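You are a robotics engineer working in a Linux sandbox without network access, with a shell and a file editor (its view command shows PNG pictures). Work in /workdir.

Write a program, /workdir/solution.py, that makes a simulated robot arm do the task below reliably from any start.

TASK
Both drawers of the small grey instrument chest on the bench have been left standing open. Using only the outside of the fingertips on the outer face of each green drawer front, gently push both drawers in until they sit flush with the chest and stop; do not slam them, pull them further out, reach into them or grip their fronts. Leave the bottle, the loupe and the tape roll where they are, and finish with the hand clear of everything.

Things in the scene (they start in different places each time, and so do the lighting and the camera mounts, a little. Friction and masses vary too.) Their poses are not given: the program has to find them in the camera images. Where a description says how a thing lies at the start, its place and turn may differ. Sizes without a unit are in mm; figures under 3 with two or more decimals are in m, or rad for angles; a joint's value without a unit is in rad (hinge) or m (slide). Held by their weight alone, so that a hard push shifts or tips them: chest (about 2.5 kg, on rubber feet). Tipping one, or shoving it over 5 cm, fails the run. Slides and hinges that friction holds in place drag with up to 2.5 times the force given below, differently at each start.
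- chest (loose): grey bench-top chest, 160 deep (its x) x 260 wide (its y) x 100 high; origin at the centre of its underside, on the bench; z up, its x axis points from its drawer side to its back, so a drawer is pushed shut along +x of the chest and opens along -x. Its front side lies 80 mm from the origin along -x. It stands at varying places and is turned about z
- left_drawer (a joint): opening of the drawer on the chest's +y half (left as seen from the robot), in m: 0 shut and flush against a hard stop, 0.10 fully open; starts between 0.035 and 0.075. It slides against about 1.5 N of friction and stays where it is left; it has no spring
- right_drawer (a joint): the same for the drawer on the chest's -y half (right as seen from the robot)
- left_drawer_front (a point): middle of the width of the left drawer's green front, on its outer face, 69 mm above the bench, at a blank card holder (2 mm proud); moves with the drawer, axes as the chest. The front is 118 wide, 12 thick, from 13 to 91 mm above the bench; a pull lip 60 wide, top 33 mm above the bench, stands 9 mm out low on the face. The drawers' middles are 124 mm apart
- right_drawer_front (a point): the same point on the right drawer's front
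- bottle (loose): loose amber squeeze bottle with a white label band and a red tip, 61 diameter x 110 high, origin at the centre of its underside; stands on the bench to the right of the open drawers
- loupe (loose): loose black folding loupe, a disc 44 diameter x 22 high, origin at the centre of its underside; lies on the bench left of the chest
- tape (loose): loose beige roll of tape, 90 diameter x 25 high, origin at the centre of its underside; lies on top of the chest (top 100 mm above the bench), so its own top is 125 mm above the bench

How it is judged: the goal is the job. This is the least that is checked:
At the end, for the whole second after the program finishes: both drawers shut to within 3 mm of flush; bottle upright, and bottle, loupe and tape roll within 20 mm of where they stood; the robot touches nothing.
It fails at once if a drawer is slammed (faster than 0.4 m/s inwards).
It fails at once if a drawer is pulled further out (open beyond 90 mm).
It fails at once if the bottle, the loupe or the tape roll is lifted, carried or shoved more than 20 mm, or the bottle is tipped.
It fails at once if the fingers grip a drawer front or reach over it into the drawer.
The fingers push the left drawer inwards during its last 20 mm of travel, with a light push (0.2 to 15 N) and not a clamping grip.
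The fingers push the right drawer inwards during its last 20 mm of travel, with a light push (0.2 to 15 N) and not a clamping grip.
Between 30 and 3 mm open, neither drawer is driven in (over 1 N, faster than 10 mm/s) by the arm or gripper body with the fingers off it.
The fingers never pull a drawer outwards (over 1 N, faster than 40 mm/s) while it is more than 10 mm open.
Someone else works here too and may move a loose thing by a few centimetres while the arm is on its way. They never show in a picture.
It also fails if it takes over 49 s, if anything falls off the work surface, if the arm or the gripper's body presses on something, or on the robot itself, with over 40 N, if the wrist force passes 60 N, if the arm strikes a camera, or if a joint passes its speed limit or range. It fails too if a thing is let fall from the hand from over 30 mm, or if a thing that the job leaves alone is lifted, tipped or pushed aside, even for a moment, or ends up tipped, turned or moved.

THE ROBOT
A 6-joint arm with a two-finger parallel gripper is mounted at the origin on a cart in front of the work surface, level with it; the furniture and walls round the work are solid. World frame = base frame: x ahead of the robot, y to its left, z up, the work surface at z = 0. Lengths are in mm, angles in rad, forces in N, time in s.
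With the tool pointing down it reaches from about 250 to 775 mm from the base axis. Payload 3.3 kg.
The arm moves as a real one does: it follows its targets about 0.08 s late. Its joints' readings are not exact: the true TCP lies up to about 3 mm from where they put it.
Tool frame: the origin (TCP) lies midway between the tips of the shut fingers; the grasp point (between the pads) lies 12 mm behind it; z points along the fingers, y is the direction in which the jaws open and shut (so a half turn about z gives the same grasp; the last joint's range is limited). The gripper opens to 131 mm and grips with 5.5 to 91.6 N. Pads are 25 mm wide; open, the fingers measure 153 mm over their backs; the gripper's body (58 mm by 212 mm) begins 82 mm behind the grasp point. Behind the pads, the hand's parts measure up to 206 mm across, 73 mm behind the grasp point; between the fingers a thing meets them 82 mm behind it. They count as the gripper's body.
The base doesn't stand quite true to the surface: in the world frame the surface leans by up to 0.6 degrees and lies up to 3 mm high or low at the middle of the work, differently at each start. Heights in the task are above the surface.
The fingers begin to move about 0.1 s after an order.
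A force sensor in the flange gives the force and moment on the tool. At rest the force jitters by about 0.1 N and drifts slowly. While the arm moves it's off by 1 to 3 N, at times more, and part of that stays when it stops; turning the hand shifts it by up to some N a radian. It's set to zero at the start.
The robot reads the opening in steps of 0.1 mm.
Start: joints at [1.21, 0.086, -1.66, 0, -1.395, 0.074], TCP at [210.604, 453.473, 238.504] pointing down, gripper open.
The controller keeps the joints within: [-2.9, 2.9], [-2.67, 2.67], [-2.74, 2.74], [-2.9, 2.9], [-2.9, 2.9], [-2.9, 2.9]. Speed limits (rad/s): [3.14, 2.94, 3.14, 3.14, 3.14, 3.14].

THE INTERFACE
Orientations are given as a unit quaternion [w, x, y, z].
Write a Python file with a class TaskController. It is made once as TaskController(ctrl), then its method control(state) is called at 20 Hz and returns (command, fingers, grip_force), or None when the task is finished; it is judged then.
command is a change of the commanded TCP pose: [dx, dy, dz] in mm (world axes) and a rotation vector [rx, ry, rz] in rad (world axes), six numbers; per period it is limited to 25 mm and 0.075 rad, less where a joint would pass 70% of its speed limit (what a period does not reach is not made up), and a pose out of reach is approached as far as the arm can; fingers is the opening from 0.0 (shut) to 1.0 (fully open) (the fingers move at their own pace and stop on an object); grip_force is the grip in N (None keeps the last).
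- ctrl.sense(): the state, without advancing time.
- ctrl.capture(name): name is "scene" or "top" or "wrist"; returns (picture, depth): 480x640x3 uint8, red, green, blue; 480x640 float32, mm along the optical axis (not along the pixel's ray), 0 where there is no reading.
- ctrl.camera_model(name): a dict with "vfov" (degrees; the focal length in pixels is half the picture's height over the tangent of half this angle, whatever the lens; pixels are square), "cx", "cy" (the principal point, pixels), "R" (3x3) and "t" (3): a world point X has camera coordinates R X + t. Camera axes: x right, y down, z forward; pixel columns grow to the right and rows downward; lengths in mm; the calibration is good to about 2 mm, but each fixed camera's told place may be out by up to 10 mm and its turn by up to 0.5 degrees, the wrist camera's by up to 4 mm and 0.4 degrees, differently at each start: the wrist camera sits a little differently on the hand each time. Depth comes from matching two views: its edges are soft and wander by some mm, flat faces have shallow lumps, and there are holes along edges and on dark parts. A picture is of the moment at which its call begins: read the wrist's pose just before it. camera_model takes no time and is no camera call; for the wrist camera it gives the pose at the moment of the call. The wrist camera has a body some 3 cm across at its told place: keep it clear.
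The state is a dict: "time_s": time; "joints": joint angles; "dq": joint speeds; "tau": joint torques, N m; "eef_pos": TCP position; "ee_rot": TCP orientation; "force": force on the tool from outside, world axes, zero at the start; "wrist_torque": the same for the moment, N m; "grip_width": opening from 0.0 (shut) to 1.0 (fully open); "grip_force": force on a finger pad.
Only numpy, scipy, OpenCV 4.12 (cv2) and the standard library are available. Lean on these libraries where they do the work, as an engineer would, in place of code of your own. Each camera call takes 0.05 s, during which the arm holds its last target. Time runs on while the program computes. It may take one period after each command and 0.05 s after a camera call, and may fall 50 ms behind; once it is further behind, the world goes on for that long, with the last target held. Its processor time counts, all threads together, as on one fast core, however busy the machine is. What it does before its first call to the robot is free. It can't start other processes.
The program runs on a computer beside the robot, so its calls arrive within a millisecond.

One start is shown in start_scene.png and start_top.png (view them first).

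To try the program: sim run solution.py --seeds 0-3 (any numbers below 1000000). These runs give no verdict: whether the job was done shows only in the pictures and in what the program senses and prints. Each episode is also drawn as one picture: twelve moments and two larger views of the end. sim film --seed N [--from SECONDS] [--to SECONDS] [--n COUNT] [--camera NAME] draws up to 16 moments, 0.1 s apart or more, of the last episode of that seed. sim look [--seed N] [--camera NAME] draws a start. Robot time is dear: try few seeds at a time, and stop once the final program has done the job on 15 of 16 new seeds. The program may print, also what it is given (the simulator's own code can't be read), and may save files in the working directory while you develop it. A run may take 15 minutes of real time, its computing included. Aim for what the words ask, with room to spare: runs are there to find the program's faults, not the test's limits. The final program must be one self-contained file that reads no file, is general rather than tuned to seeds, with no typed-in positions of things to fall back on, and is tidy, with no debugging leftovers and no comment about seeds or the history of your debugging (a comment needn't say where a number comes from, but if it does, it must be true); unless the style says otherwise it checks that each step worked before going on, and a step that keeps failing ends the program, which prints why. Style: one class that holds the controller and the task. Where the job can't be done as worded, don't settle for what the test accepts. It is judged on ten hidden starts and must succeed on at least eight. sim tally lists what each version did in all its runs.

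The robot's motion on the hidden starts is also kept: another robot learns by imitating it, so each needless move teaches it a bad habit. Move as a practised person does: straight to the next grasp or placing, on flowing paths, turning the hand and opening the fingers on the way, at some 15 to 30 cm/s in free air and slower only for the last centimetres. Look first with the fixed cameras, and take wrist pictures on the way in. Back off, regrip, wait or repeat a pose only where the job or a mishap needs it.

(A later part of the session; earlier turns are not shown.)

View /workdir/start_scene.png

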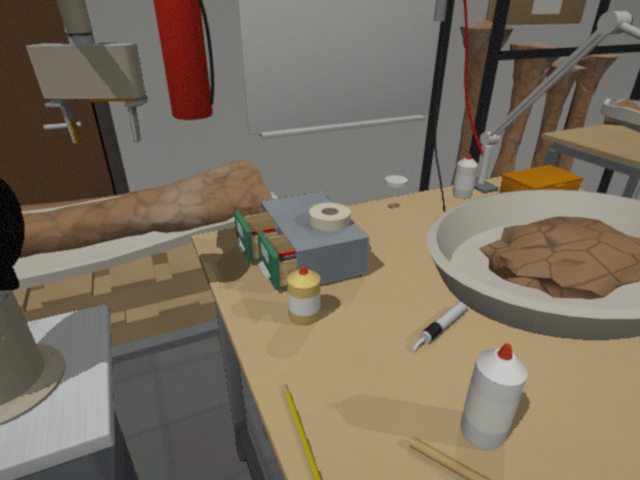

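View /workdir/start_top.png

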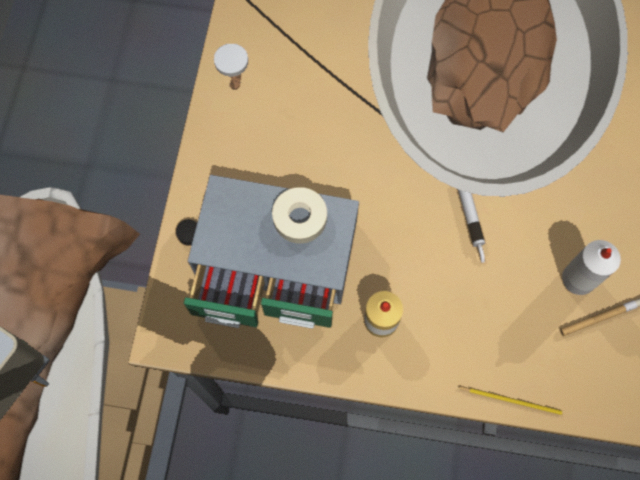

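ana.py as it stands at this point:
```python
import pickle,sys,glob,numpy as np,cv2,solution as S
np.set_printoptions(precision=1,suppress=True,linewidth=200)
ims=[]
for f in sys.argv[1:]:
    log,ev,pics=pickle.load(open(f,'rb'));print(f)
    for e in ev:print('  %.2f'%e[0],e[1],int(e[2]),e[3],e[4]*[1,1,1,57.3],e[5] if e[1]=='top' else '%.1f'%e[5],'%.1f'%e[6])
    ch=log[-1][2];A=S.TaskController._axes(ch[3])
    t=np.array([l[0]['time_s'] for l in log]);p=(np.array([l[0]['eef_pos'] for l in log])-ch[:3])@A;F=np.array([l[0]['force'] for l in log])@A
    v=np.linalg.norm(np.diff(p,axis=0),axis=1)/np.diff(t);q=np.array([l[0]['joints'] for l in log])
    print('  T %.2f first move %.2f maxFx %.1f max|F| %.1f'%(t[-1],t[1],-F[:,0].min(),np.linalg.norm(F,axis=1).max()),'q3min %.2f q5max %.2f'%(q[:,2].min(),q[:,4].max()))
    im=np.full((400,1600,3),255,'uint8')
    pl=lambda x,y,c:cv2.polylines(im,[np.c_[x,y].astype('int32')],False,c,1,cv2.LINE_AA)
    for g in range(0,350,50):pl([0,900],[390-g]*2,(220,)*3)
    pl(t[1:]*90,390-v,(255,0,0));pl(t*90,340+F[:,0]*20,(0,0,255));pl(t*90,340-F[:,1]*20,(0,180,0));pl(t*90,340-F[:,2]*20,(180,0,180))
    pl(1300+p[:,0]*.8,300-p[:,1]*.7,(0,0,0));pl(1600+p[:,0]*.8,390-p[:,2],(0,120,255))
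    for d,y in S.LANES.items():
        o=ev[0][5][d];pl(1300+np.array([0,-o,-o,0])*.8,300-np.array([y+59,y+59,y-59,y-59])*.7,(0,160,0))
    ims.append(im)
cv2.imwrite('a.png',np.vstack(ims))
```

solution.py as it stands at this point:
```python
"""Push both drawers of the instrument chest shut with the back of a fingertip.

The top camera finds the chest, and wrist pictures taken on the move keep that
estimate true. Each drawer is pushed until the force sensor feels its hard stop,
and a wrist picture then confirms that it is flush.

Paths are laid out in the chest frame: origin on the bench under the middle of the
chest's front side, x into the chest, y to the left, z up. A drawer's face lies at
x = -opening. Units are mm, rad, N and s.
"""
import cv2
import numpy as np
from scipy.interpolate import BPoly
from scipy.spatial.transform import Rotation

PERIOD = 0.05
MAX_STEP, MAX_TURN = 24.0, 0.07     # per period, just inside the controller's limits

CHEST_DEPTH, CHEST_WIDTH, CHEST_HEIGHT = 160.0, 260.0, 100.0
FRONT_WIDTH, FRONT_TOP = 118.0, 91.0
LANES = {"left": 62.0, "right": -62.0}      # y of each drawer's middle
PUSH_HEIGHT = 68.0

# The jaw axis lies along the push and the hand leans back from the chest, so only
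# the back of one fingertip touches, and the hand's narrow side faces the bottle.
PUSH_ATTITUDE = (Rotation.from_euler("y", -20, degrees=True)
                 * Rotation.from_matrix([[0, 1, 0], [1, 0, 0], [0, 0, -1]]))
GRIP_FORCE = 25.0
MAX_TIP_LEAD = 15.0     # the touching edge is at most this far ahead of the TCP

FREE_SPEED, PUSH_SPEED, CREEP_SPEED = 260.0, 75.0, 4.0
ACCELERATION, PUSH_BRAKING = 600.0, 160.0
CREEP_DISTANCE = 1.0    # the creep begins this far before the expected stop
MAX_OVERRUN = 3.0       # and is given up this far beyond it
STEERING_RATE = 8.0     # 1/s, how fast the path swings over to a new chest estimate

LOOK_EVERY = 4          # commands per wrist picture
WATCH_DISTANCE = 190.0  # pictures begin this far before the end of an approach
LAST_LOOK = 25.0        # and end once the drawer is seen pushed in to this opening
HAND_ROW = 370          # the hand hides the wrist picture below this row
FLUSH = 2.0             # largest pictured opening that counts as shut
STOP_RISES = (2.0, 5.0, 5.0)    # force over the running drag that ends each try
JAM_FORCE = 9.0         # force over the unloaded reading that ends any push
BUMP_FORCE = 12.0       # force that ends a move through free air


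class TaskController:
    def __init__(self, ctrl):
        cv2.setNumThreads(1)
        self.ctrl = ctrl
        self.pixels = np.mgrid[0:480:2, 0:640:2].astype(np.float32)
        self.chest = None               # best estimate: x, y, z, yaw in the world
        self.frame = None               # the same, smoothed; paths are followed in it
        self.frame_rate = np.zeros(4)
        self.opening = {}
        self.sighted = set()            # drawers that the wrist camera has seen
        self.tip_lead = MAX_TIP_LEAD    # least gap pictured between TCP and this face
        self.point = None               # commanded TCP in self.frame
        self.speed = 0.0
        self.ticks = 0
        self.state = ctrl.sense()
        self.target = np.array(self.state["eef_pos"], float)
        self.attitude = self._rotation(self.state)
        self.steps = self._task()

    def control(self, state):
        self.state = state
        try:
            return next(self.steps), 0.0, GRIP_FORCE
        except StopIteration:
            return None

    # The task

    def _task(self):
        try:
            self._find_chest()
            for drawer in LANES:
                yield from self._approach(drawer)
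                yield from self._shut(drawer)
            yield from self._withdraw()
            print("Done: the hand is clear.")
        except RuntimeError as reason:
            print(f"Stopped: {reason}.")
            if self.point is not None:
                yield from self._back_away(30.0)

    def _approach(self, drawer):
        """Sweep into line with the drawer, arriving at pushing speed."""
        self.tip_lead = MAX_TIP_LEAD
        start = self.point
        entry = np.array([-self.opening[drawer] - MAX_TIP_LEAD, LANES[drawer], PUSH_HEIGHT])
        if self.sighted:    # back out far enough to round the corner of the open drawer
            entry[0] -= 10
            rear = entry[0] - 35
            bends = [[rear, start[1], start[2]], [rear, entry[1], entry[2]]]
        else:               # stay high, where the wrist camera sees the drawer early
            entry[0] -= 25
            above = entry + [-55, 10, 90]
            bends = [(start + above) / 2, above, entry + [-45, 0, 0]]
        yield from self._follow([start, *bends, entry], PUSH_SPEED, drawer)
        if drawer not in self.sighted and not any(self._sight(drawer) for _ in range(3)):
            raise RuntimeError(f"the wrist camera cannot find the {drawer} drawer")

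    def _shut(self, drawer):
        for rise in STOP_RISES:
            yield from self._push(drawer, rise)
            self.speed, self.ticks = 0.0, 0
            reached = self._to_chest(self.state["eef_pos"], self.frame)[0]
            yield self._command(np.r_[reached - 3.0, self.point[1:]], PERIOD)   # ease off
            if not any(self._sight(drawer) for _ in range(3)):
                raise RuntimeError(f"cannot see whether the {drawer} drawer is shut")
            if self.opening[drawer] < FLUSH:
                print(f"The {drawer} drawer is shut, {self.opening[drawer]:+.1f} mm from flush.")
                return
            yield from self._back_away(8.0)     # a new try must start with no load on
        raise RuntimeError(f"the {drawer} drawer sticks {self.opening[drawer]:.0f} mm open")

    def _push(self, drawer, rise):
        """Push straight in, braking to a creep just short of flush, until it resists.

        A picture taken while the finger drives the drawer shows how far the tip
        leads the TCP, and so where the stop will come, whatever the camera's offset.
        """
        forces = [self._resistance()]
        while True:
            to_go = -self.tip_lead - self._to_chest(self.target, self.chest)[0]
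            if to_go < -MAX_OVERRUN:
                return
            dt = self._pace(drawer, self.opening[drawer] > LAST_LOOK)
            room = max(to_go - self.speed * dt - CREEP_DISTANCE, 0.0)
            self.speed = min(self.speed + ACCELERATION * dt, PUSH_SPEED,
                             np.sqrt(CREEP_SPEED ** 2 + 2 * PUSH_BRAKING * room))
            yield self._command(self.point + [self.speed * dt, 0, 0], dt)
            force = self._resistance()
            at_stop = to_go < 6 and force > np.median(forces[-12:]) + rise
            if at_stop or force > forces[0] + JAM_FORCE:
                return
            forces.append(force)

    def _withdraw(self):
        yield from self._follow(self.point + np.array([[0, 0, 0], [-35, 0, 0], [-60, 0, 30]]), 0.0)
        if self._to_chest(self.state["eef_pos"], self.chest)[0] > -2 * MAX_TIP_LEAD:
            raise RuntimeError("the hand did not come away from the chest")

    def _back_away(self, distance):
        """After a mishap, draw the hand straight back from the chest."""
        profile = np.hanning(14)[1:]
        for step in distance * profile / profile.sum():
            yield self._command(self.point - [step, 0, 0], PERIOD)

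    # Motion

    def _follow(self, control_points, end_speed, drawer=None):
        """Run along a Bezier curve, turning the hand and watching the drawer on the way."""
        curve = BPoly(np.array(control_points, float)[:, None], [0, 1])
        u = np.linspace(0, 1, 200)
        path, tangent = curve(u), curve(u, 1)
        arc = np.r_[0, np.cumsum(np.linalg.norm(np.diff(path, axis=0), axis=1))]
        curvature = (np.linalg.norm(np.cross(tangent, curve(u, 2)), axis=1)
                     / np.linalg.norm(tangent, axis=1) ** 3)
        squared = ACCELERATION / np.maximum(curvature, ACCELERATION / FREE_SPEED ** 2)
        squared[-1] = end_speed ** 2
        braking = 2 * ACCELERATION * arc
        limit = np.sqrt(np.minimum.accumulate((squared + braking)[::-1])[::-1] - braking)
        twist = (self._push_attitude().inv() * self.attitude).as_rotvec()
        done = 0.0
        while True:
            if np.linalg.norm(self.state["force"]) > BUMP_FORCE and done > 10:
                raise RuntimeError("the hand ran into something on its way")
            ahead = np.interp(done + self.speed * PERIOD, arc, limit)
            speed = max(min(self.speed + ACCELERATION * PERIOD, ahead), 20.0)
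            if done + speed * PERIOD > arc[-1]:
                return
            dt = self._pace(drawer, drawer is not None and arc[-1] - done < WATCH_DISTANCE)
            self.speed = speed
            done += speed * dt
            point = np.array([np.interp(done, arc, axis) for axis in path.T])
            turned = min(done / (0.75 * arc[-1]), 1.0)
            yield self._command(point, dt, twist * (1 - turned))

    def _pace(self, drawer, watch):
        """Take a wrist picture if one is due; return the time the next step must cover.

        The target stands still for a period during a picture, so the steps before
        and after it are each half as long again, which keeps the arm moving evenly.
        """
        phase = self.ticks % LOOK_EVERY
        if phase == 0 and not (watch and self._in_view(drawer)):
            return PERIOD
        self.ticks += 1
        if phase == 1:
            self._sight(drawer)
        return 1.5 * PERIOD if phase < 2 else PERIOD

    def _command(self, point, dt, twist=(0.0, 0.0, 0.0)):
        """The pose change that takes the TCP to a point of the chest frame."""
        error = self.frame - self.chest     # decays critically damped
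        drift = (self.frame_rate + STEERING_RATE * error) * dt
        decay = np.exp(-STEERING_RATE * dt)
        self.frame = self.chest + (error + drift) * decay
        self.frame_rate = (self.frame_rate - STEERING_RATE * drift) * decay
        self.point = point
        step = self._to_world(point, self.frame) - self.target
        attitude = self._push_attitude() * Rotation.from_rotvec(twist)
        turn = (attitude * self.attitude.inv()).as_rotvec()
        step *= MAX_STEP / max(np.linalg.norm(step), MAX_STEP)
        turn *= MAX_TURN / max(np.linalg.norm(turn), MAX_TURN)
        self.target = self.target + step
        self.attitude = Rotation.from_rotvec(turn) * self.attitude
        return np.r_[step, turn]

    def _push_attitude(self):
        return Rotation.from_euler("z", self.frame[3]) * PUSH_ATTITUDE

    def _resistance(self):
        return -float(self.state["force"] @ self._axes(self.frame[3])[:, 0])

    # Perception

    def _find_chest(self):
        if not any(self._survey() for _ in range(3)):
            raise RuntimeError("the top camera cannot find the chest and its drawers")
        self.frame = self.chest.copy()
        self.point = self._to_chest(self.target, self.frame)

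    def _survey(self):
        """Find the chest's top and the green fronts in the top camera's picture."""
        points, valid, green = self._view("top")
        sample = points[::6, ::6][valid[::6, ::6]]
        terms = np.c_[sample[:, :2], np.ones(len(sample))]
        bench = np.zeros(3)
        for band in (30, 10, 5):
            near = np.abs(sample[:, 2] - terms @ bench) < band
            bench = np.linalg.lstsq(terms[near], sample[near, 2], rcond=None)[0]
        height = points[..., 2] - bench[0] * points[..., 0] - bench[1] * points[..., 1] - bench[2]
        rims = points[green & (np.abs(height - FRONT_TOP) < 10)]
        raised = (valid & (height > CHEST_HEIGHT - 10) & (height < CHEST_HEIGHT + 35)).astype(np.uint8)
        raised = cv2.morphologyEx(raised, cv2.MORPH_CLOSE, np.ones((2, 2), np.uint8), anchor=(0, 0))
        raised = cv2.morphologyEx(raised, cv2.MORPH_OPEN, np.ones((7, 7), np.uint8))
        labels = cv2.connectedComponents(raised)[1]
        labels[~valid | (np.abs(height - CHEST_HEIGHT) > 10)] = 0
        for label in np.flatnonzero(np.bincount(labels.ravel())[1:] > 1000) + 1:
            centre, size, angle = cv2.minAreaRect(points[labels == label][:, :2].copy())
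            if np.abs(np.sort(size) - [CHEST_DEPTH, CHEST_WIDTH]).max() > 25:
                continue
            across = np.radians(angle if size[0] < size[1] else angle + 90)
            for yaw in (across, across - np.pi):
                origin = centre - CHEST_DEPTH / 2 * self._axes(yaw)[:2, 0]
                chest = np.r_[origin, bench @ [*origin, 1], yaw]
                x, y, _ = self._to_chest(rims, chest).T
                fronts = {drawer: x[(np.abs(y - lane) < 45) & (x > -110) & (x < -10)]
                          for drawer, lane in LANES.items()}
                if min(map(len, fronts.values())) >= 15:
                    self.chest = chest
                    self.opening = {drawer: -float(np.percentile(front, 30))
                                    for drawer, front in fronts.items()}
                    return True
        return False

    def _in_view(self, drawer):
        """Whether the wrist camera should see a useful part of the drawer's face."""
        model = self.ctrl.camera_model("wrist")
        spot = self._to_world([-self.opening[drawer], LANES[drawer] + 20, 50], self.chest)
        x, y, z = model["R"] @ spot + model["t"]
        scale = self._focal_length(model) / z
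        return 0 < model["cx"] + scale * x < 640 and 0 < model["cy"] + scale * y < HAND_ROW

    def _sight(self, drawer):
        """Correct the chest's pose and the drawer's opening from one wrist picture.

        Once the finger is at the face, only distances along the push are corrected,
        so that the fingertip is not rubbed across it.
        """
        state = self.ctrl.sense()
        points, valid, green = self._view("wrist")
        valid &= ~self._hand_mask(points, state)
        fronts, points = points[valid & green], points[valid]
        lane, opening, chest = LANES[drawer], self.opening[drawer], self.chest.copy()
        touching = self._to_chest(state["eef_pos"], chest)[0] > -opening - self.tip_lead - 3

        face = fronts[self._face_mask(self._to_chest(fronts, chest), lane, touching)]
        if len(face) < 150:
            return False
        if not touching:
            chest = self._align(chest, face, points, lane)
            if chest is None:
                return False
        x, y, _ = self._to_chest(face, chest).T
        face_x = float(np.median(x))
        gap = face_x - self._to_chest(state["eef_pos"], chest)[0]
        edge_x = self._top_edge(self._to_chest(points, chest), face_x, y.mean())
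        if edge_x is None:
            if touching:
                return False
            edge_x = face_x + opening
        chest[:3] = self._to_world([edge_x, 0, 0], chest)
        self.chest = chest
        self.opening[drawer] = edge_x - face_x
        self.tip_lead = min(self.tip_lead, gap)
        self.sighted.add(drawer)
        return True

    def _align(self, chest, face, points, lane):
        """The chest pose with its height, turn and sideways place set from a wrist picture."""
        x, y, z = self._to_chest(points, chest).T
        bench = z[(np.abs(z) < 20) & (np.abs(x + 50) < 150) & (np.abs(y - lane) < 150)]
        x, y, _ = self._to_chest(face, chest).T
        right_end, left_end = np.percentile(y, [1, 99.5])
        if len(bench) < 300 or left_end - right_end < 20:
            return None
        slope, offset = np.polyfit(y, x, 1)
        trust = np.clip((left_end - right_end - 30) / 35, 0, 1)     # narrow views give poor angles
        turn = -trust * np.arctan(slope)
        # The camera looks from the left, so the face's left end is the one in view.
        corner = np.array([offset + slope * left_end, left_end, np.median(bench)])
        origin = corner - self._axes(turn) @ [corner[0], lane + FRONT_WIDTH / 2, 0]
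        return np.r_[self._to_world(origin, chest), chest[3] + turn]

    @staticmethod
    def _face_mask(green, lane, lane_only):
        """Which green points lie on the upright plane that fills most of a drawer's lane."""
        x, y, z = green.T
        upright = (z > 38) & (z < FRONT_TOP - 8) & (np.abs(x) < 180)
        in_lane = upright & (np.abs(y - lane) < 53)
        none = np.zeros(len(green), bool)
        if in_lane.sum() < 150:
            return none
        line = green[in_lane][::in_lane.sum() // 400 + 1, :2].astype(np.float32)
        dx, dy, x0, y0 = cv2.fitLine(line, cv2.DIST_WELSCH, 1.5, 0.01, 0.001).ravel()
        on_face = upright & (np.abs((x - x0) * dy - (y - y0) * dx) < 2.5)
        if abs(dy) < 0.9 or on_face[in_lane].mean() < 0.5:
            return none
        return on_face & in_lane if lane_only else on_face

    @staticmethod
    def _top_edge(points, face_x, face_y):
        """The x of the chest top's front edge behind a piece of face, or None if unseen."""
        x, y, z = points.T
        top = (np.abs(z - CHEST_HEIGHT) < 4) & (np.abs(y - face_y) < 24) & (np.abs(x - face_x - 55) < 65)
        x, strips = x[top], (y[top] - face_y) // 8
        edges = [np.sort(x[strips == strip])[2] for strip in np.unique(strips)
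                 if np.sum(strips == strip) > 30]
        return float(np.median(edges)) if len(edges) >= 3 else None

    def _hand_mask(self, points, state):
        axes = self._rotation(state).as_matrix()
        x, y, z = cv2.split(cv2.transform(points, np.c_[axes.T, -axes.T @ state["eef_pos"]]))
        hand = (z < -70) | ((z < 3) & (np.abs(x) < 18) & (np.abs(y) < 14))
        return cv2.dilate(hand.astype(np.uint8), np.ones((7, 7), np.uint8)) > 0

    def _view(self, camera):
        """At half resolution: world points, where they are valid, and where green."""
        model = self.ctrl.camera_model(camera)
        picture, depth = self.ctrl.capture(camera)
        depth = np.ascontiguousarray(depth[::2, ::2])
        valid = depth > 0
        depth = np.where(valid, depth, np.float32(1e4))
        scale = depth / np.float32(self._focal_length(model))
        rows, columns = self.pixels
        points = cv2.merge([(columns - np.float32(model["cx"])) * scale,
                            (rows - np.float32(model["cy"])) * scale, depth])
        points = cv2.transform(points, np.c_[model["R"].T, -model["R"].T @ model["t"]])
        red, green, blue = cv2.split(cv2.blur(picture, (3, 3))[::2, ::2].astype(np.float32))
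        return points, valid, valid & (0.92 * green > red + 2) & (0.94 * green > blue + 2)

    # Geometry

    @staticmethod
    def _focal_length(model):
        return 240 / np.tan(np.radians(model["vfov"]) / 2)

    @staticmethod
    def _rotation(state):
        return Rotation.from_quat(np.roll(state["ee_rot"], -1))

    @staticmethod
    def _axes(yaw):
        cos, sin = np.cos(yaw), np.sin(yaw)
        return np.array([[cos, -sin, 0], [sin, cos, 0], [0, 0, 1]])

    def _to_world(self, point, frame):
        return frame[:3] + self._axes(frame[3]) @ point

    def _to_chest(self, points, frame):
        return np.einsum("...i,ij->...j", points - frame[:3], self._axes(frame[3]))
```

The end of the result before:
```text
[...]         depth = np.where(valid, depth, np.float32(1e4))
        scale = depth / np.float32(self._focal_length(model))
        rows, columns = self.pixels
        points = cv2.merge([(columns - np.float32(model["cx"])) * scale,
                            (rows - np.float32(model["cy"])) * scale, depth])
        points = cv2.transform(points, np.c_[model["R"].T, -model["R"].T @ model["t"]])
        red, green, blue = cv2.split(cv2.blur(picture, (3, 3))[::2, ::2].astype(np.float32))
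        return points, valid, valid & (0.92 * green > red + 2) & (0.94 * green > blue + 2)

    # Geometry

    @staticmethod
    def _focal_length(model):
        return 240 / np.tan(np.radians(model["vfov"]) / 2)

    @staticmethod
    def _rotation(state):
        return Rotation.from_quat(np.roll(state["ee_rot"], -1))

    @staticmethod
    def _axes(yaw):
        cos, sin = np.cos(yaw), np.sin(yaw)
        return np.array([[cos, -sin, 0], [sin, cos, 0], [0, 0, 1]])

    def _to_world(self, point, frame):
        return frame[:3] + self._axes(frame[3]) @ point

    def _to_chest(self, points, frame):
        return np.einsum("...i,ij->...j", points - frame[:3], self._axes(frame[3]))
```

```bash
cd /workdir; sim run solution.py --seeds 100-107
```

```text
seed 100: ran (9.15 s)
  peaks (forces smoothed over 0.04 s; joint_speed as a share of its limit): {'wrist_N': 6.58, 'joint_speed': 0.22}
  printed:
    The left drawer is shut, -0.1 mm from flush.
    The right drawer is shut, -0.3 mm from flush.
    Done: the hand is clear.
seed 101: ran (9.22 s, 0.07 s of it while the program computed)
  peaks (forces smoothed over 0.04 s; joint_speed as a share of its limit): {'wrist_N': 7.76, 'joint_speed': 0.32}
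  printed:
    The left drawer is shut, -0.4 mm from flush.
    The right drawer is shut, -0.7 mm from flush.
    Done: the hand is clear.
seed 102: ran (8.75 s)
  peaks (forces smoothed over 0.04 s; joint_speed as a share of its limit): {'wrist_N': 9.05, 'joint_speed': 0.3}
  printed:
    The left drawer is shut, -0.1 mm from flush.
    The right drawer is shut, -0.1 mm from flush.
    Done: the hand is clear.
seed 103: ran (10.15 s)
  peaks (forces smoothed over 0.04 s; joint_speed as a share of its limit): {'wrist_N': 9.79, 'joint_speed': 0.52}
  printed:
    The left drawer is shut, -0.5 mm from flush.
    The right drawer is shut, -0.3 mm from flush.
    Done: the hand is clear.
seed 104: ran (9.0 s)
  peaks (forces smoothed over 0.04 s; joint_speed as a share of its limit): {'wrist_N': 6.65, 'joint_speed': 0.23}
  printed:
    The left drawer is shut, -0.2 mm from flush.
    The right drawer is shut, -0.5 mm from flush.
    Done: the hand is clear.
seed 105: ran (8.45 s)
  peaks (forces smoothed over 0.04 s; joint_speed as a share of its limit): {'wrist_N': 7.49, 'joint_speed': 0.3}
  printed:
    The left drawer is shut, +0.1 mm from flush.
    The right drawer is shut, +0.0 mm from flush.
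    Done: the hand is clear.
seed 106: ran (9.15 s)
  peaks (forces smoothed over 0.04 s; joint_speed as a share of its limit): {'wrist_N': 6.41, 'joint_speed': 0.25}
  printed:
    The left drawer is shut, -0.5 mm from flush.
    The right drawer is shut, -0.4 mm from flush.
    Done: the hand is clear.
seed 107: ran (8.2 s)
  peaks (forces smoothed over 0.04 s; joint_speed as a share of its limit): {'wrist_N': 9.62, 'joint_speed': 0.33}
  printed:
    The left drawer is shut, +0.2 mm from flush.
    The right drawer is shut, +0.2 mm from flush.
    Done: the hand is clear.
seed 100 drawn, picture: /workdir/pics/film_25_100.png
seed 101 drawn, picture: /workdir/pics/film_25_101.png
seed 102 drawn, picture: /workdir/pics/film_25_102.png
seed 103 drawn, picture: /workdir/pics/film_25_103.png
seed 104 drawn, picture: /workdir/pics/film_25_104.png
seed 105 drawn, picture: /workdir/pics/film_25_105.png
seed 106 drawn, picture: /workdir/pics/film_25_106.png
seed 107 drawn, picture: /workdir/pics/film_25_107.png
8 run
```

View /workdir/pics/film_25_103.png

```bash
cd /workdir; sim film --seed 103 --from 0 --to 4.5 --n 16 --camera top
```

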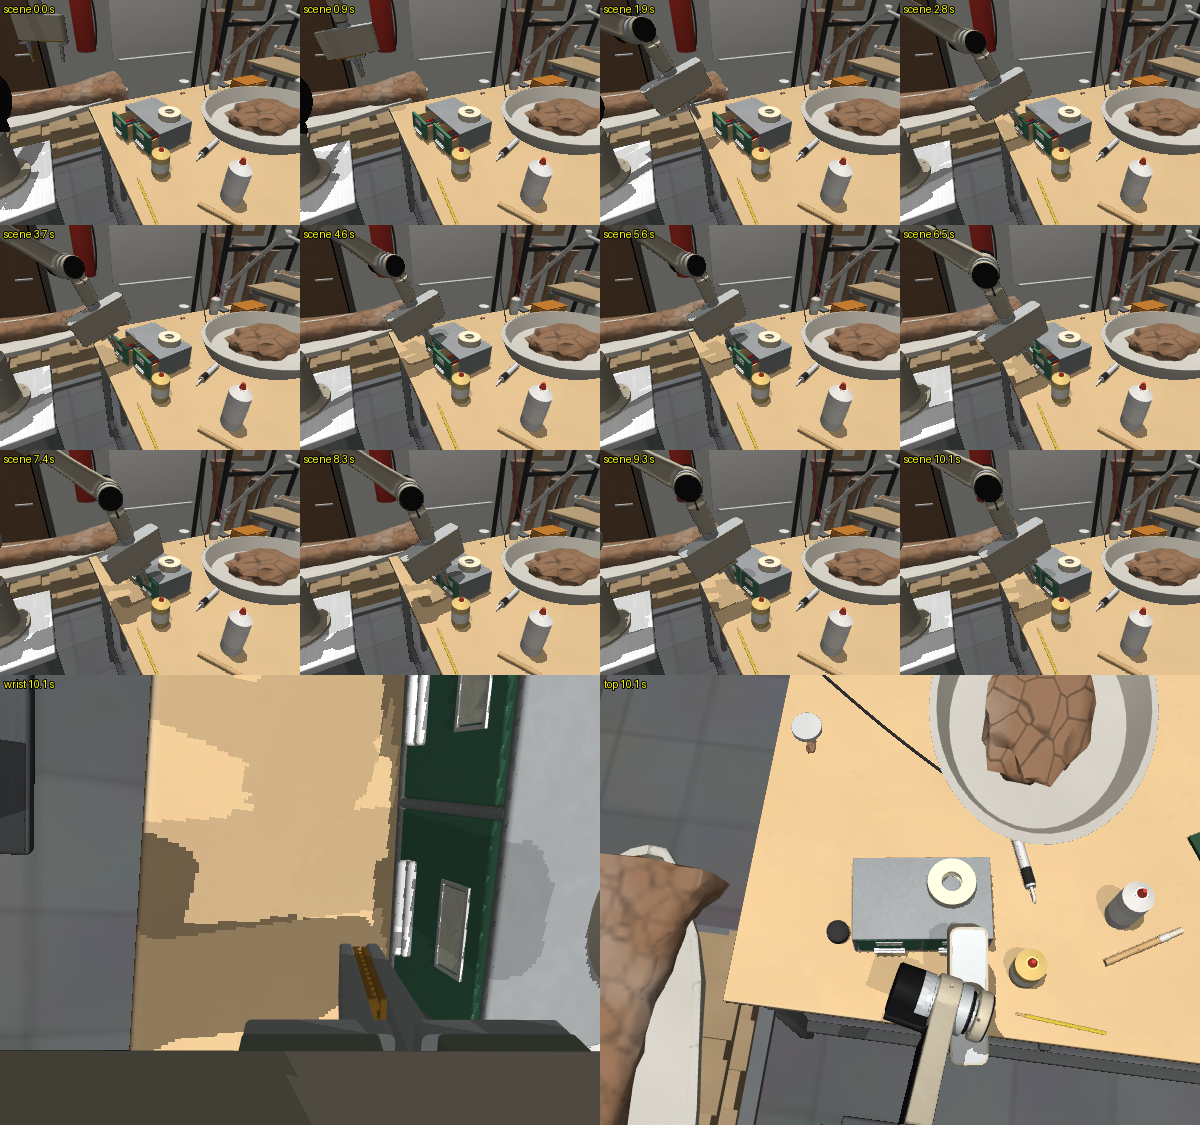

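```text
picture: /workdir/pics/part_0_103.png
```

View /workdir/pics/part_0_103.png

```bash
cd /workdir; cat solution.py wrap.txt > dev.py; sim run dev.py --seeds 103; python3 ana.py data/r_*
```

View /workdir/a.png

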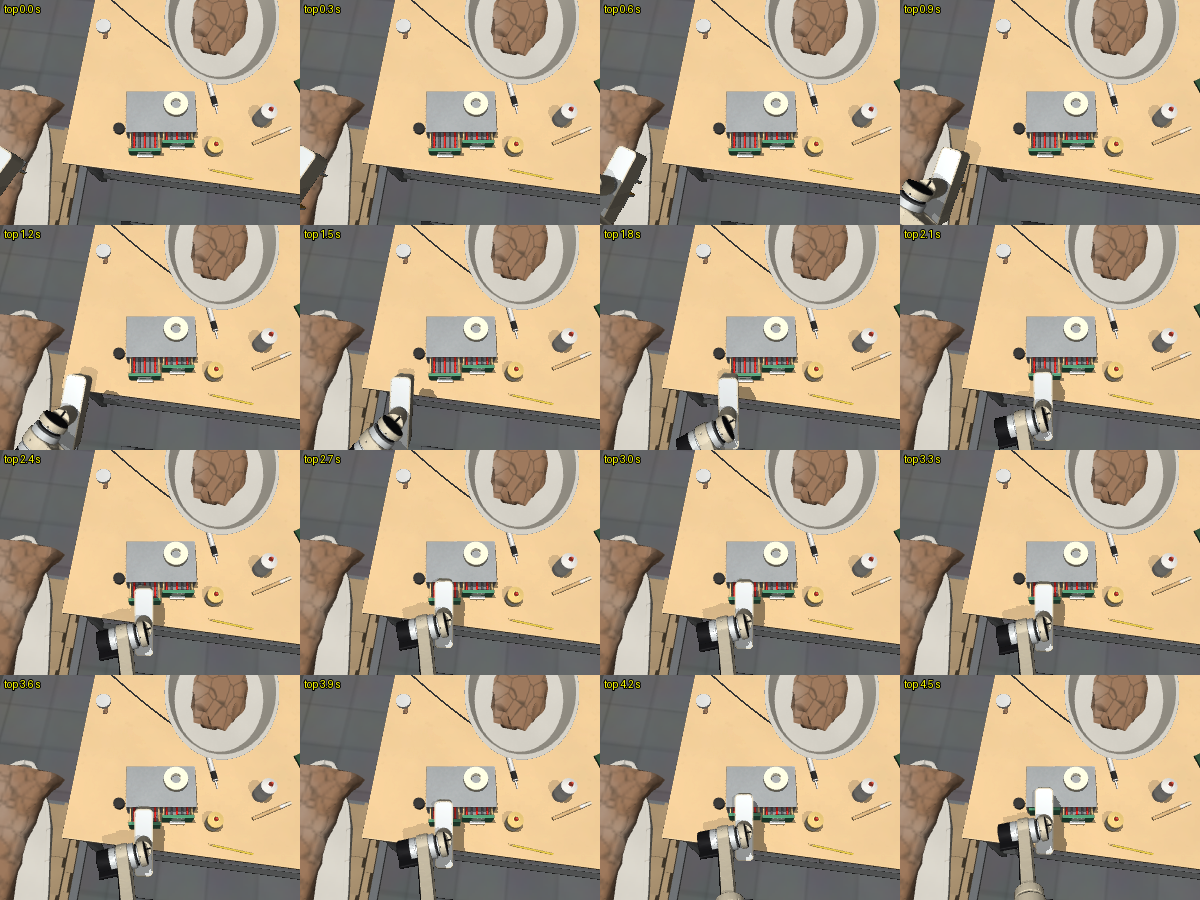

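```text
seed 103: ran (10.2 s)
  peaks (forces smoothed over 0.04 s; joint_speed as a share of its limit): {'wrist_N': 9.79, 'joint_speed': 0.52}
  printed:
    The left drawer is shut, -0.5 mm from flush.
    The right drawer is shut, -0.3 mm from flush.
    Done: the hand is clear.
    /workdir/data/r_1799217588466.pkl
seed 103 drawn, picture: /workdir/pics/film_26_103.png
1 run
data/r_1799217588466.pkl
  0.00 top 0 True [496.6  32.7  -2.5   7.6] {'left': 67.50432374961673, 'right': 38.65094104559494} 0.0
  1.45 left 0 True [493.8   7.9  -5.7   7.6] 69.4 15.0
  1.70 left 0 True [493.2   6.8  -5.6   6.9] 68.9 15.0
  1.95 left 0 True [493.9   6.6  -5.    6.7] 68.9 15.0
  2.20 left 0 True [493.6   6.7  -4.7   6.6] 68.9 15.0
  2.45 left 0 True [493.2   6.5  -4.5   6.5] 68.9 15.0
  2.75 left 0 True [493.1   6.5  -4.5   6.5] 64.3 9.0
  3.50 left 0 True [494.    7.2  -4.5   6.9] 64.3 9.0
  3.75 left 0 True [493.9   7.2  -4.5   6.9] 64.0 9.0
  4.00 left 0 True [493.7   7.1  -4.5   6.9] 46.0 9.0
  4.25 left 0 True [494.    7.2  -4.5   6.9] 27.2 9.0
  4.50 left 0 True [493.8   7.1  -4.5   6.9] 10.1 9.0
  5.45 left 0 True [493.8   7.2  -4.5   6.9] -0.5 9.0
  6.30 right 0 True [494.9   8.7  -4.4   6.4] 38.4 15.0
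  6.55 right 0 True [495.3   8.7  -4.2   7. ] 38.6 15.0
  6.80 right 0 True [495.1   8.7  -4.2   7. ] 38.3 15.0
  7.05 right 0 True [495.5   8.7  -4.2   7. ] 26.6 9.2
  7.30 right 0 True [495.7   8.7  -4.2   7. ] 11.6 9.2
  8.10 right 0 True [495.7   8.7  -4.2   7. ] -0.3 9.2
  T 8.85 first move 0.10 maxFx 10.6 max|F| 11.3 q3min -2.56 q5max -0.58
```

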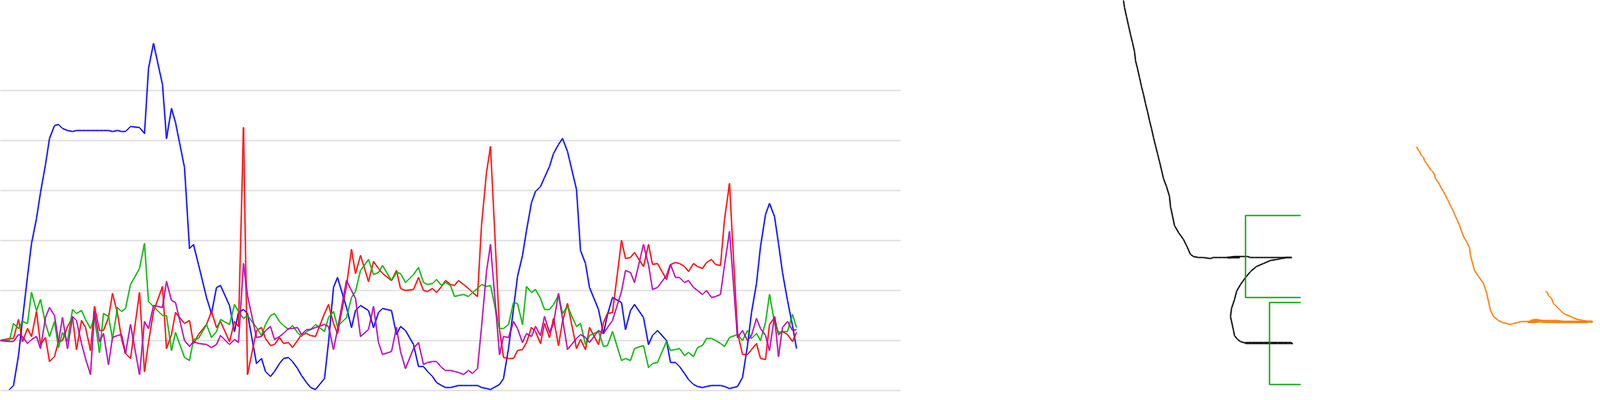

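```bash
cd /workdir; mv data/r_* old/; python3 - <<'E'
s=open('solution.py').read()
s=s.replace("260.0, 75.0, 4.0","240.0, 60.0, 4.0").replace("STEERING_RATE = 8.0","STEERING_RATE = 7.0")
a=s.index("    def _approach(self"); b=s.index("    def _shut(self")
s=s[:a]+'''    def _approach(self, drawer):
        """Sweep into line with the drawer, a little short of its face and still moving."""
        self.tip_lead = MAX_TIP_LEAD
        start = self.point
        run_in = 10.0 if self.sighted else 20.0
        entry = np.array([-self.opening[drawer] - MAX_TIP_LEAD - run_in, LANES[drawer], PUSH_HEIGHT])
        if self.sighted:    # back out far enough to round the corner of the open drawer
            rear = entry[0] - 35
            bends = [[rear, start[1], start[2]], [rear, entry[1], entry[2]]]
        else:               # stay high, where the wrist camera sees the drawer early
            above = entry + [-35, 10, 90]
            bends = [(start + above) / 2, above, entry + [-40, 0, 0]]
        yield from self._follow([start, *bends, entry], self._braking_speed(PUSH_SPEED, run_in), drawer)
        if drawer not in self.sighted and not any(self._sight(drawer) for _ in range(3)):
            raise RuntimeError(f"the wrist camera cannot find the {drawer} drawer")

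'''+s[b:]
s=s.replace('''            room = max(to_go - self.speed * dt - CREEP_DISTANCE, 0.0)
            self.speed = min(self.speed + ACCELERATION * dt, PUSH_SPEED,
                             np.sqrt(CREEP_SPEED ** 2 + 2 * PUSH_BRAKING * room))
''','''            room = to_go - self.speed * dt
            self.speed = min(self.speed + ACCELERATION * dt,
                             self._braking_speed(PUSH_SPEED, room - self.opening[drawer]),
                             self._braking_speed(CREEP_SPEED, room - CREEP_DISTANCE))
''')
s=s.replace('''            if at_stop or force > forces[0] + JAM_FORCE:
''','''            jammed = min(force, forces[-1]) > forces[0] + JAM_FORCE     # not just the first touch
            if at_stop or jammed:
''')
s=s.replace('''        if phase == 0 and not (watch and self._in_view(drawer)):
            return PERIOD
        self.ticks += 1
        if phase == 1:
            self._sight(drawer)
''','''        if phase == 0 and not (watch and (self._in_view(drawer) or not self.sighted)):
            return PERIOD
        self.ticks += 1
        if phase == 1:
            if self.sighted or self._in_view(drawer):
                self._sight(drawer)
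            if not self.sighted:    # keep track from above until the wrist camera takes over
                self._survey()
''').replace("Take a wrist picture if one is due;","Take a picture if one is due;").replace("# commands per wrist picture","# commands per picture")
s=s.replace('''    def _push_attitude(self):''','''    @staticmethod
    def _braking_speed(final, room):
        """The speed from which gentle braking reaches a final speed in the room left."""
        return np.sqrt(final ** 2 + 2 * PUSH_BRAKING * max(room, 0.0))

    def _push_attitude(self):''')
open('solution.py','w').write(s)
E
cat > kin.py <<'E'
import pickle,glob,numpy as np,solution as S
from scipy.optimize import least_squares
from scipy.spatial.transform import Rotation as Ro
L=[l[0] for f in glob.glob('old/r_*') for l in pickle.load(open(f,'rb'))[0][::3]]
P=np.array([s['eef_pos'] for s in L]);Z=np.array([S.TaskController._rotation(s).apply([0,0,1]) for s in L]);q=np.array([s['joints'][2] for s in L])
d2=lambda p,P,Z:((P-p[0]*Z-[0,0,p[1]])**2).sum(-1)
r=least_squares(lambda p:np.sqrt(d2(p,P,Z))-np.sqrt(abs(p[2]**2+p[3]**2+2*p[2]*p[3]*np.cos(q+p[4]))),[300,250,420,380,0]);p=r.x;print(p.round(2),r.fun.std())
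q3=lambda P,Z:-np.arccos(np.clip((d2(p,P,Z)-p[2]**2-p[3]**2)/(2*p[2]*p[3]),-1,1))-p[4]
from scipy.interpolate import BPoly
ch=np.array([pickle.load(open(f,'rb'))[0][-1][2] for f in glob.glob('old/r_*')]);print((ch*[1,1,1,57.3]).round())
for x,y,yaw in[(493,7,7),(480,0,15),(480,0,-15),(480,50,15),(450,0,10),(440,50,0)]:
    A=S.TaskController._axes(np.radians(yaw));W=lambda l:l@A.T+[x,y,0];z=A@S.PUSH_ATTITUDE.apply([0,0,1])
    st=(np.array([210,453,238])-[x,y,0])@A;e=np.array([-110,62,68]);ab=e+[-35,10,90];u=np.linspace(0,1,50)
    a=BPoly(np.array([st,(st+ab)/2,ab,e+[-40,0,0],e])[:,None],[0,1])(u[25:]);b=BPoly(np.array([[-10,62,68],[-135,62,68],[-135,-62,68],[-100,-62,68]],float)[:,None],[0,1])(u)
    print(x,y,yaw,q3(W(a),z).min().round(2),q3(W(b),z).min().round(2))
E
python3 kin.py
```

```text
[2.6432e+02 1.1948e+02 4.1547e+02 4.1547e+02 2.4000e-01] 3.273008726893556
[[491. 184.  -1. -12.]
 [493. 141.   0. -13.]
 [537. 169.   5.  -6.]
 [504. 156.  -2.  -1.]
 [565. 104.  -4.  -9.]
 [513.  96.  -6. -15.]
 [499. 131.  -0.   5.]
 [516. 151.  -0.   5.]
 [543. 167.   0.  -9.]
 [517. 157.  -2. -13.]
 [500. 155.  -0.   5.]
 [496.   9.  -4.   7.]]
493 7 7 -2.54 -2.52
480 0 15 -2.58 -2.52
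480 0 -15 -2.46 -2.56
480 50 15 -2.57 -2.53
450 0 10 -2.63 -2.6
440 50 0 -2.59 -2.64
```

```bash
cd /workdir; cat solution.py wrap.txt > dev.py; cp dev.py devA.py; cat >> devA.py <<'E'
def INJECT(s):
    if s.frame is None: s.chest=s.chest+np.array([0,60,0,0.05])
E
sim run dev.py --seeds 103; sim run devA.py --seeds 103; python3 ana.py data/r_*; mv data/r_* old/
```

View /workdir/a.png

```text
seed 103: ran (9.6 s)
  peaks (forces smoothed over 0.04 s; joint_speed as a share of its limit): {'wrist_N': 8.97, 'joint_speed': 0.39}
  printed:
    The left drawer is shut, -0.4 mm from flush.
    The right drawer is shut, -0.5 mm from flush.
    Done: the hand is clear.
    /workdir/data/r_1799217667545.pkl
seed 103 drawn, picture: /workdir/pics/film_27_103.png
1 run
seed 103: ran (9.35 s)
  peaks (forces smoothed over 0.04 s; joint_speed as a share of its limit): {'wrist_N': 8.55, 'joint_speed': 0.56}
  printed:
    The left drawer is shut, -0.4 mm from flush.
    The right drawer is shut, -0.3 mm from flush.
    Done: the hand is clear.
    /workdir/data/r_1799217694108.pkl
seed 103 drawn, picture: /workdir/pics/film_28_103.png
1 run
data/r_1799217667545.pkl
  0.00 top 0 True [496.6  32.7  -2.5   7.6] {'left': 67.50432374961673, 'right': 38.65094104559494} 0.0
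  0.00 top 0 True [494.5  34.5  -2.6   7.6] {'left': 66.65561223687118, 'right': 37.340876402341955} 0.0
  1.70 left 0 False [494.5  34.5  -2.6   7.6] 66.7 15.0
  0.00 top 0 True [496.   32.1  -2.7   9.4] {'left': 64.3259905579875, 'right': 41.28323807331286} 0.0
  2.00 left 0 True [496.    8.8  -5.1   8.1] 69.6 15.0
  2.25 left 0 True [494.4   7.1  -4.7   6.8] 69.6 15.0
  2.50 left 0 True [494.2   7.6  -4.5   6.7] 69.6 15.0
  2.75 left 0 True [493.3   7.5  -4.5   6.7] 68.7 12.1
  3.00 left 0 True [493.3   7.5  -4.5   6.7] 56.7 9.0
  3.25 left 0 True [493.5   7.5  -4.5   6.7] 41.9 9.0
  3.50 left 0 True [493.4   7.5  -4.5   6.7] 27.0 9.0
  3.75 left 0 True [493.5   7.5  -4.5   6.7] 12.0 9.0
  4.65 left 0 True [493.6   7.5  -4.5   6.7] -0.4 9.0
  5.50 right 0 True [495.3   8.1  -4.4   6. ] 38.5 15.0
  5.75 right 0 True [495.3   8.6  -4.2   7. ] 38.4 15.0
  6.00 right 0 True [495.4   8.7  -4.2   6.9] 38.6 15.0
  6.25 right 0 True [495.7   8.7  -4.2   6.9] 34.0 9.1
  6.50 right 0 True [495.5   8.7  -4.2   6.9] 17.9 9.1
  7.50 right 0 True [495.5   8.7  -4.2   6.9] -0.5 9.0
  T 8.25 first move 0.10 maxFx 8.7 max|F| 10.7 q3min -2.52 q5max -0.58
data/r_1799217694108.pkl
  0.00 top 0 True [496.6  92.7  -2.5  10.4] {'left': 67.50432374961673, 'right': 38.65094104559494} 0.0
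  1.25 left 0 False [496.6  92.7  -2.5  10.4] 67.5 15.0
  0.00 top 0 True [495.3  28.3  -2.2   9.9] {'left': 62.5052792006301, 'right': 40.26898331737056} 0.0
  0.00 top 0 True [497.5  31.8  -2.5   8.9] {'left': 64.67925074651555, 'right': 41.33463298675516} 0.0
  1.80 left 0 True [496.   10.2  -5.2   8.4] 69.3 15.0
  2.05 left 0 True [494.4   7.6  -4.7   7.1] 69.3 15.0
  2.30 left 0 True [494.2   7.   -4.5   6.9] 69.3 15.0
  2.55 left 0 True [493.6   6.9  -4.5   6.9] 68.6 13.0
  2.80 left 0 True [493.9   7.   -4.5   6.9] 57.9 9.2
  3.05 left 0 True [493.7   6.9  -4.5   6.9] 42.7 9.1
  3.30 left 0 True [494.1   7.   -4.5   6.9] 27.9 9.1
  3.55 left 0 True [493.8   7.   -4.5   6.9] 12.5 9.1
  4.45 left 0 True [493.8   7.   -4.5   6.9] -0.4 9.1
  5.30 right 0 True [495.4   8.2  -4.4   6.1] 38.5 15.0
  5.55 right 0 True [495.6   8.6  -4.2   6.9] 38.6 15.0
  5.80 right 0 True [495.5   8.7  -4.2   6.8] 38.7 15.0
  6.05 right 0 True [495.6   8.8  -4.2   6.8] 33.8 9.1
  6.30 right 0 True [495.8   8.8  -4.2   6.8] 18.3 9.1
  7.25 right 0 True [495.7   8.8  -4.2   6.8] -0.3 9.0
  T 8.00 first move 0.10 maxFx 8.0 max|F| 9.8 q3min -2.52 q5max -0.58
```

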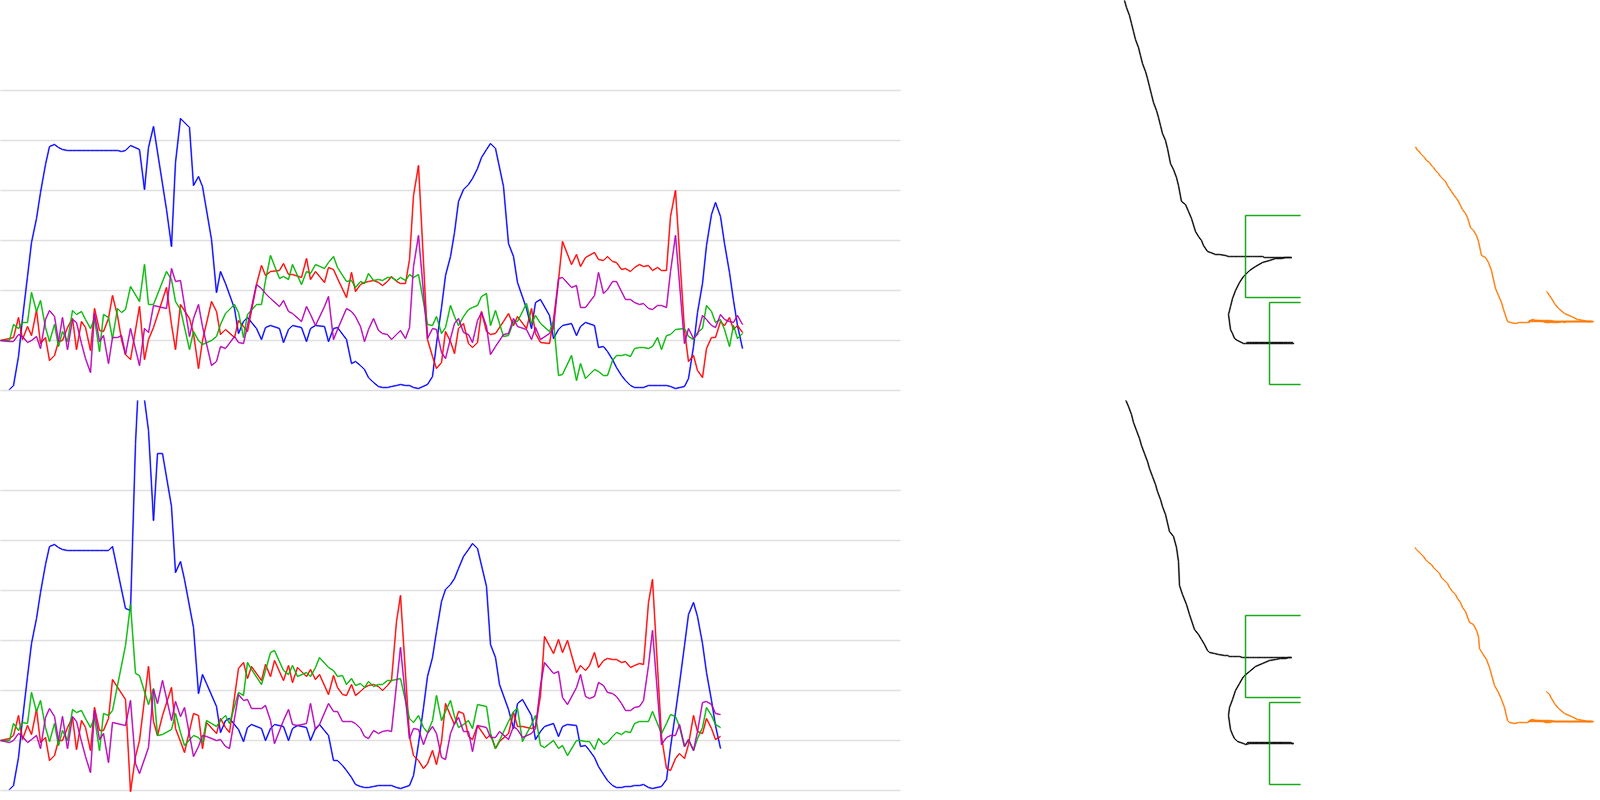

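```bash
cd /workdir; cat > vis.py <<'E'
import numpy as np,solution as S
from scipy.interpolate import BPoly
from scipy.spatial.transform import Rotation as Ro,Slerp
Rc=np.array([[0,1,0],[-.966,0,-.26],[-.26,0,.966]]);cam=np.array([79.6,-22.5,-183]);r0=Ro.from_quat([.843,.538,0,0])
for nm,ab_,k,lo in(('now',[-35,10,90],.5,-40),('b',[-35,0,110],.5,-40),('c',[-35,-10,110],.65,-40),('d',[-45,-10,110],.65,-45)):
  for x,y,yaw in[(493,7,7),(500,150,0),(580,140,-14),(545,90,12)]:
    A=S.TaskController._axes(np.radians(yaw));st=(np.array([210,453,238])-[x,y,0])@A;e=np.array([-100,62,68]);ab=e+ab_
    c=BPoly(np.array([st,st+k*(ab-st),ab,e+[lo,0,0],e])[:,None],[0,1]);u=np.linspace(0,1,300);p=c(u);s=np.r_[0,np.cumsum(np.linalg.norm(np.diff(p,axis=0),axis=1))]
    R=Slerp([0,1],Ro.concatenate([Ro.from_matrix(A.T)*r0,S.PUSH_ATTITUDE]))(np.minimum(s/s[-1]/.75,1))
    out=[]
    for sy in(82,57):
        q=(R.inv().apply([-65,sy,50]-p)-cam)@Rc.T;row=244+514*q[:,1]/q[:,2];col=330+514*q[:,0]/q[:,2];ok=(row<370)&(col<640);out.append(round((s[-1]-s[ok][0])) if ok.any() else None)
    t=c(u,1);kk=np.linalg.norm(np.cross(t,c(u,2)),axis=1)/np.linalg.norm(t,axis=1)**3
    print(nm,x,y,yaw,'len %.0f straight %.0f rmin %.0f'%(s[-1],np.linalg.norm(e-st),1/kk.max()),out)
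E
python3 vis.py
```

```text
now 493 7 7 len 488 straight 466 rmin 20 [178, 133]
now 500 150 0 len 365 straight 351 rmin 20 [300, 296]
now 580 140 -14 len 414 straight 405 rmin 21 [261, 261]
now 545 90 12 len 448 straight 429 rmin 20 [218, 155]
b 493 7 7 len 494 straight 466 rmin 18 [202, 157]
b 500 150 0 len 372 straight 351 rmin 18 [308, 304]
b 580 140 -14 len 419 straight 405 rmin 18 [270, 273]
b 545 90 12 len 455 straight 429 rmin 18 [247, 186]
c 493 7 7 len 501 straight 466 rmin 18 [219, 177]
c 500 150 0 len 378 straight 351 rmin 18 [314, 310]
c 580 140 -14 len 424 straight 405 rmin 18 [275, 275]
c 545 90 12 len 462 straight 429 rmin 18 [263, 207]
d 493 7 7 len 504 straight 466 rmin 23 [224, 182]
d 500 150 0 len 379 straight 351 rmin 23 [314, 309]
d 580 140 -14 len 423 straight 405 rmin 23 [271, 273]
d 545 90 12 len 464 straight 429 rmin 23 [273, 217]
```

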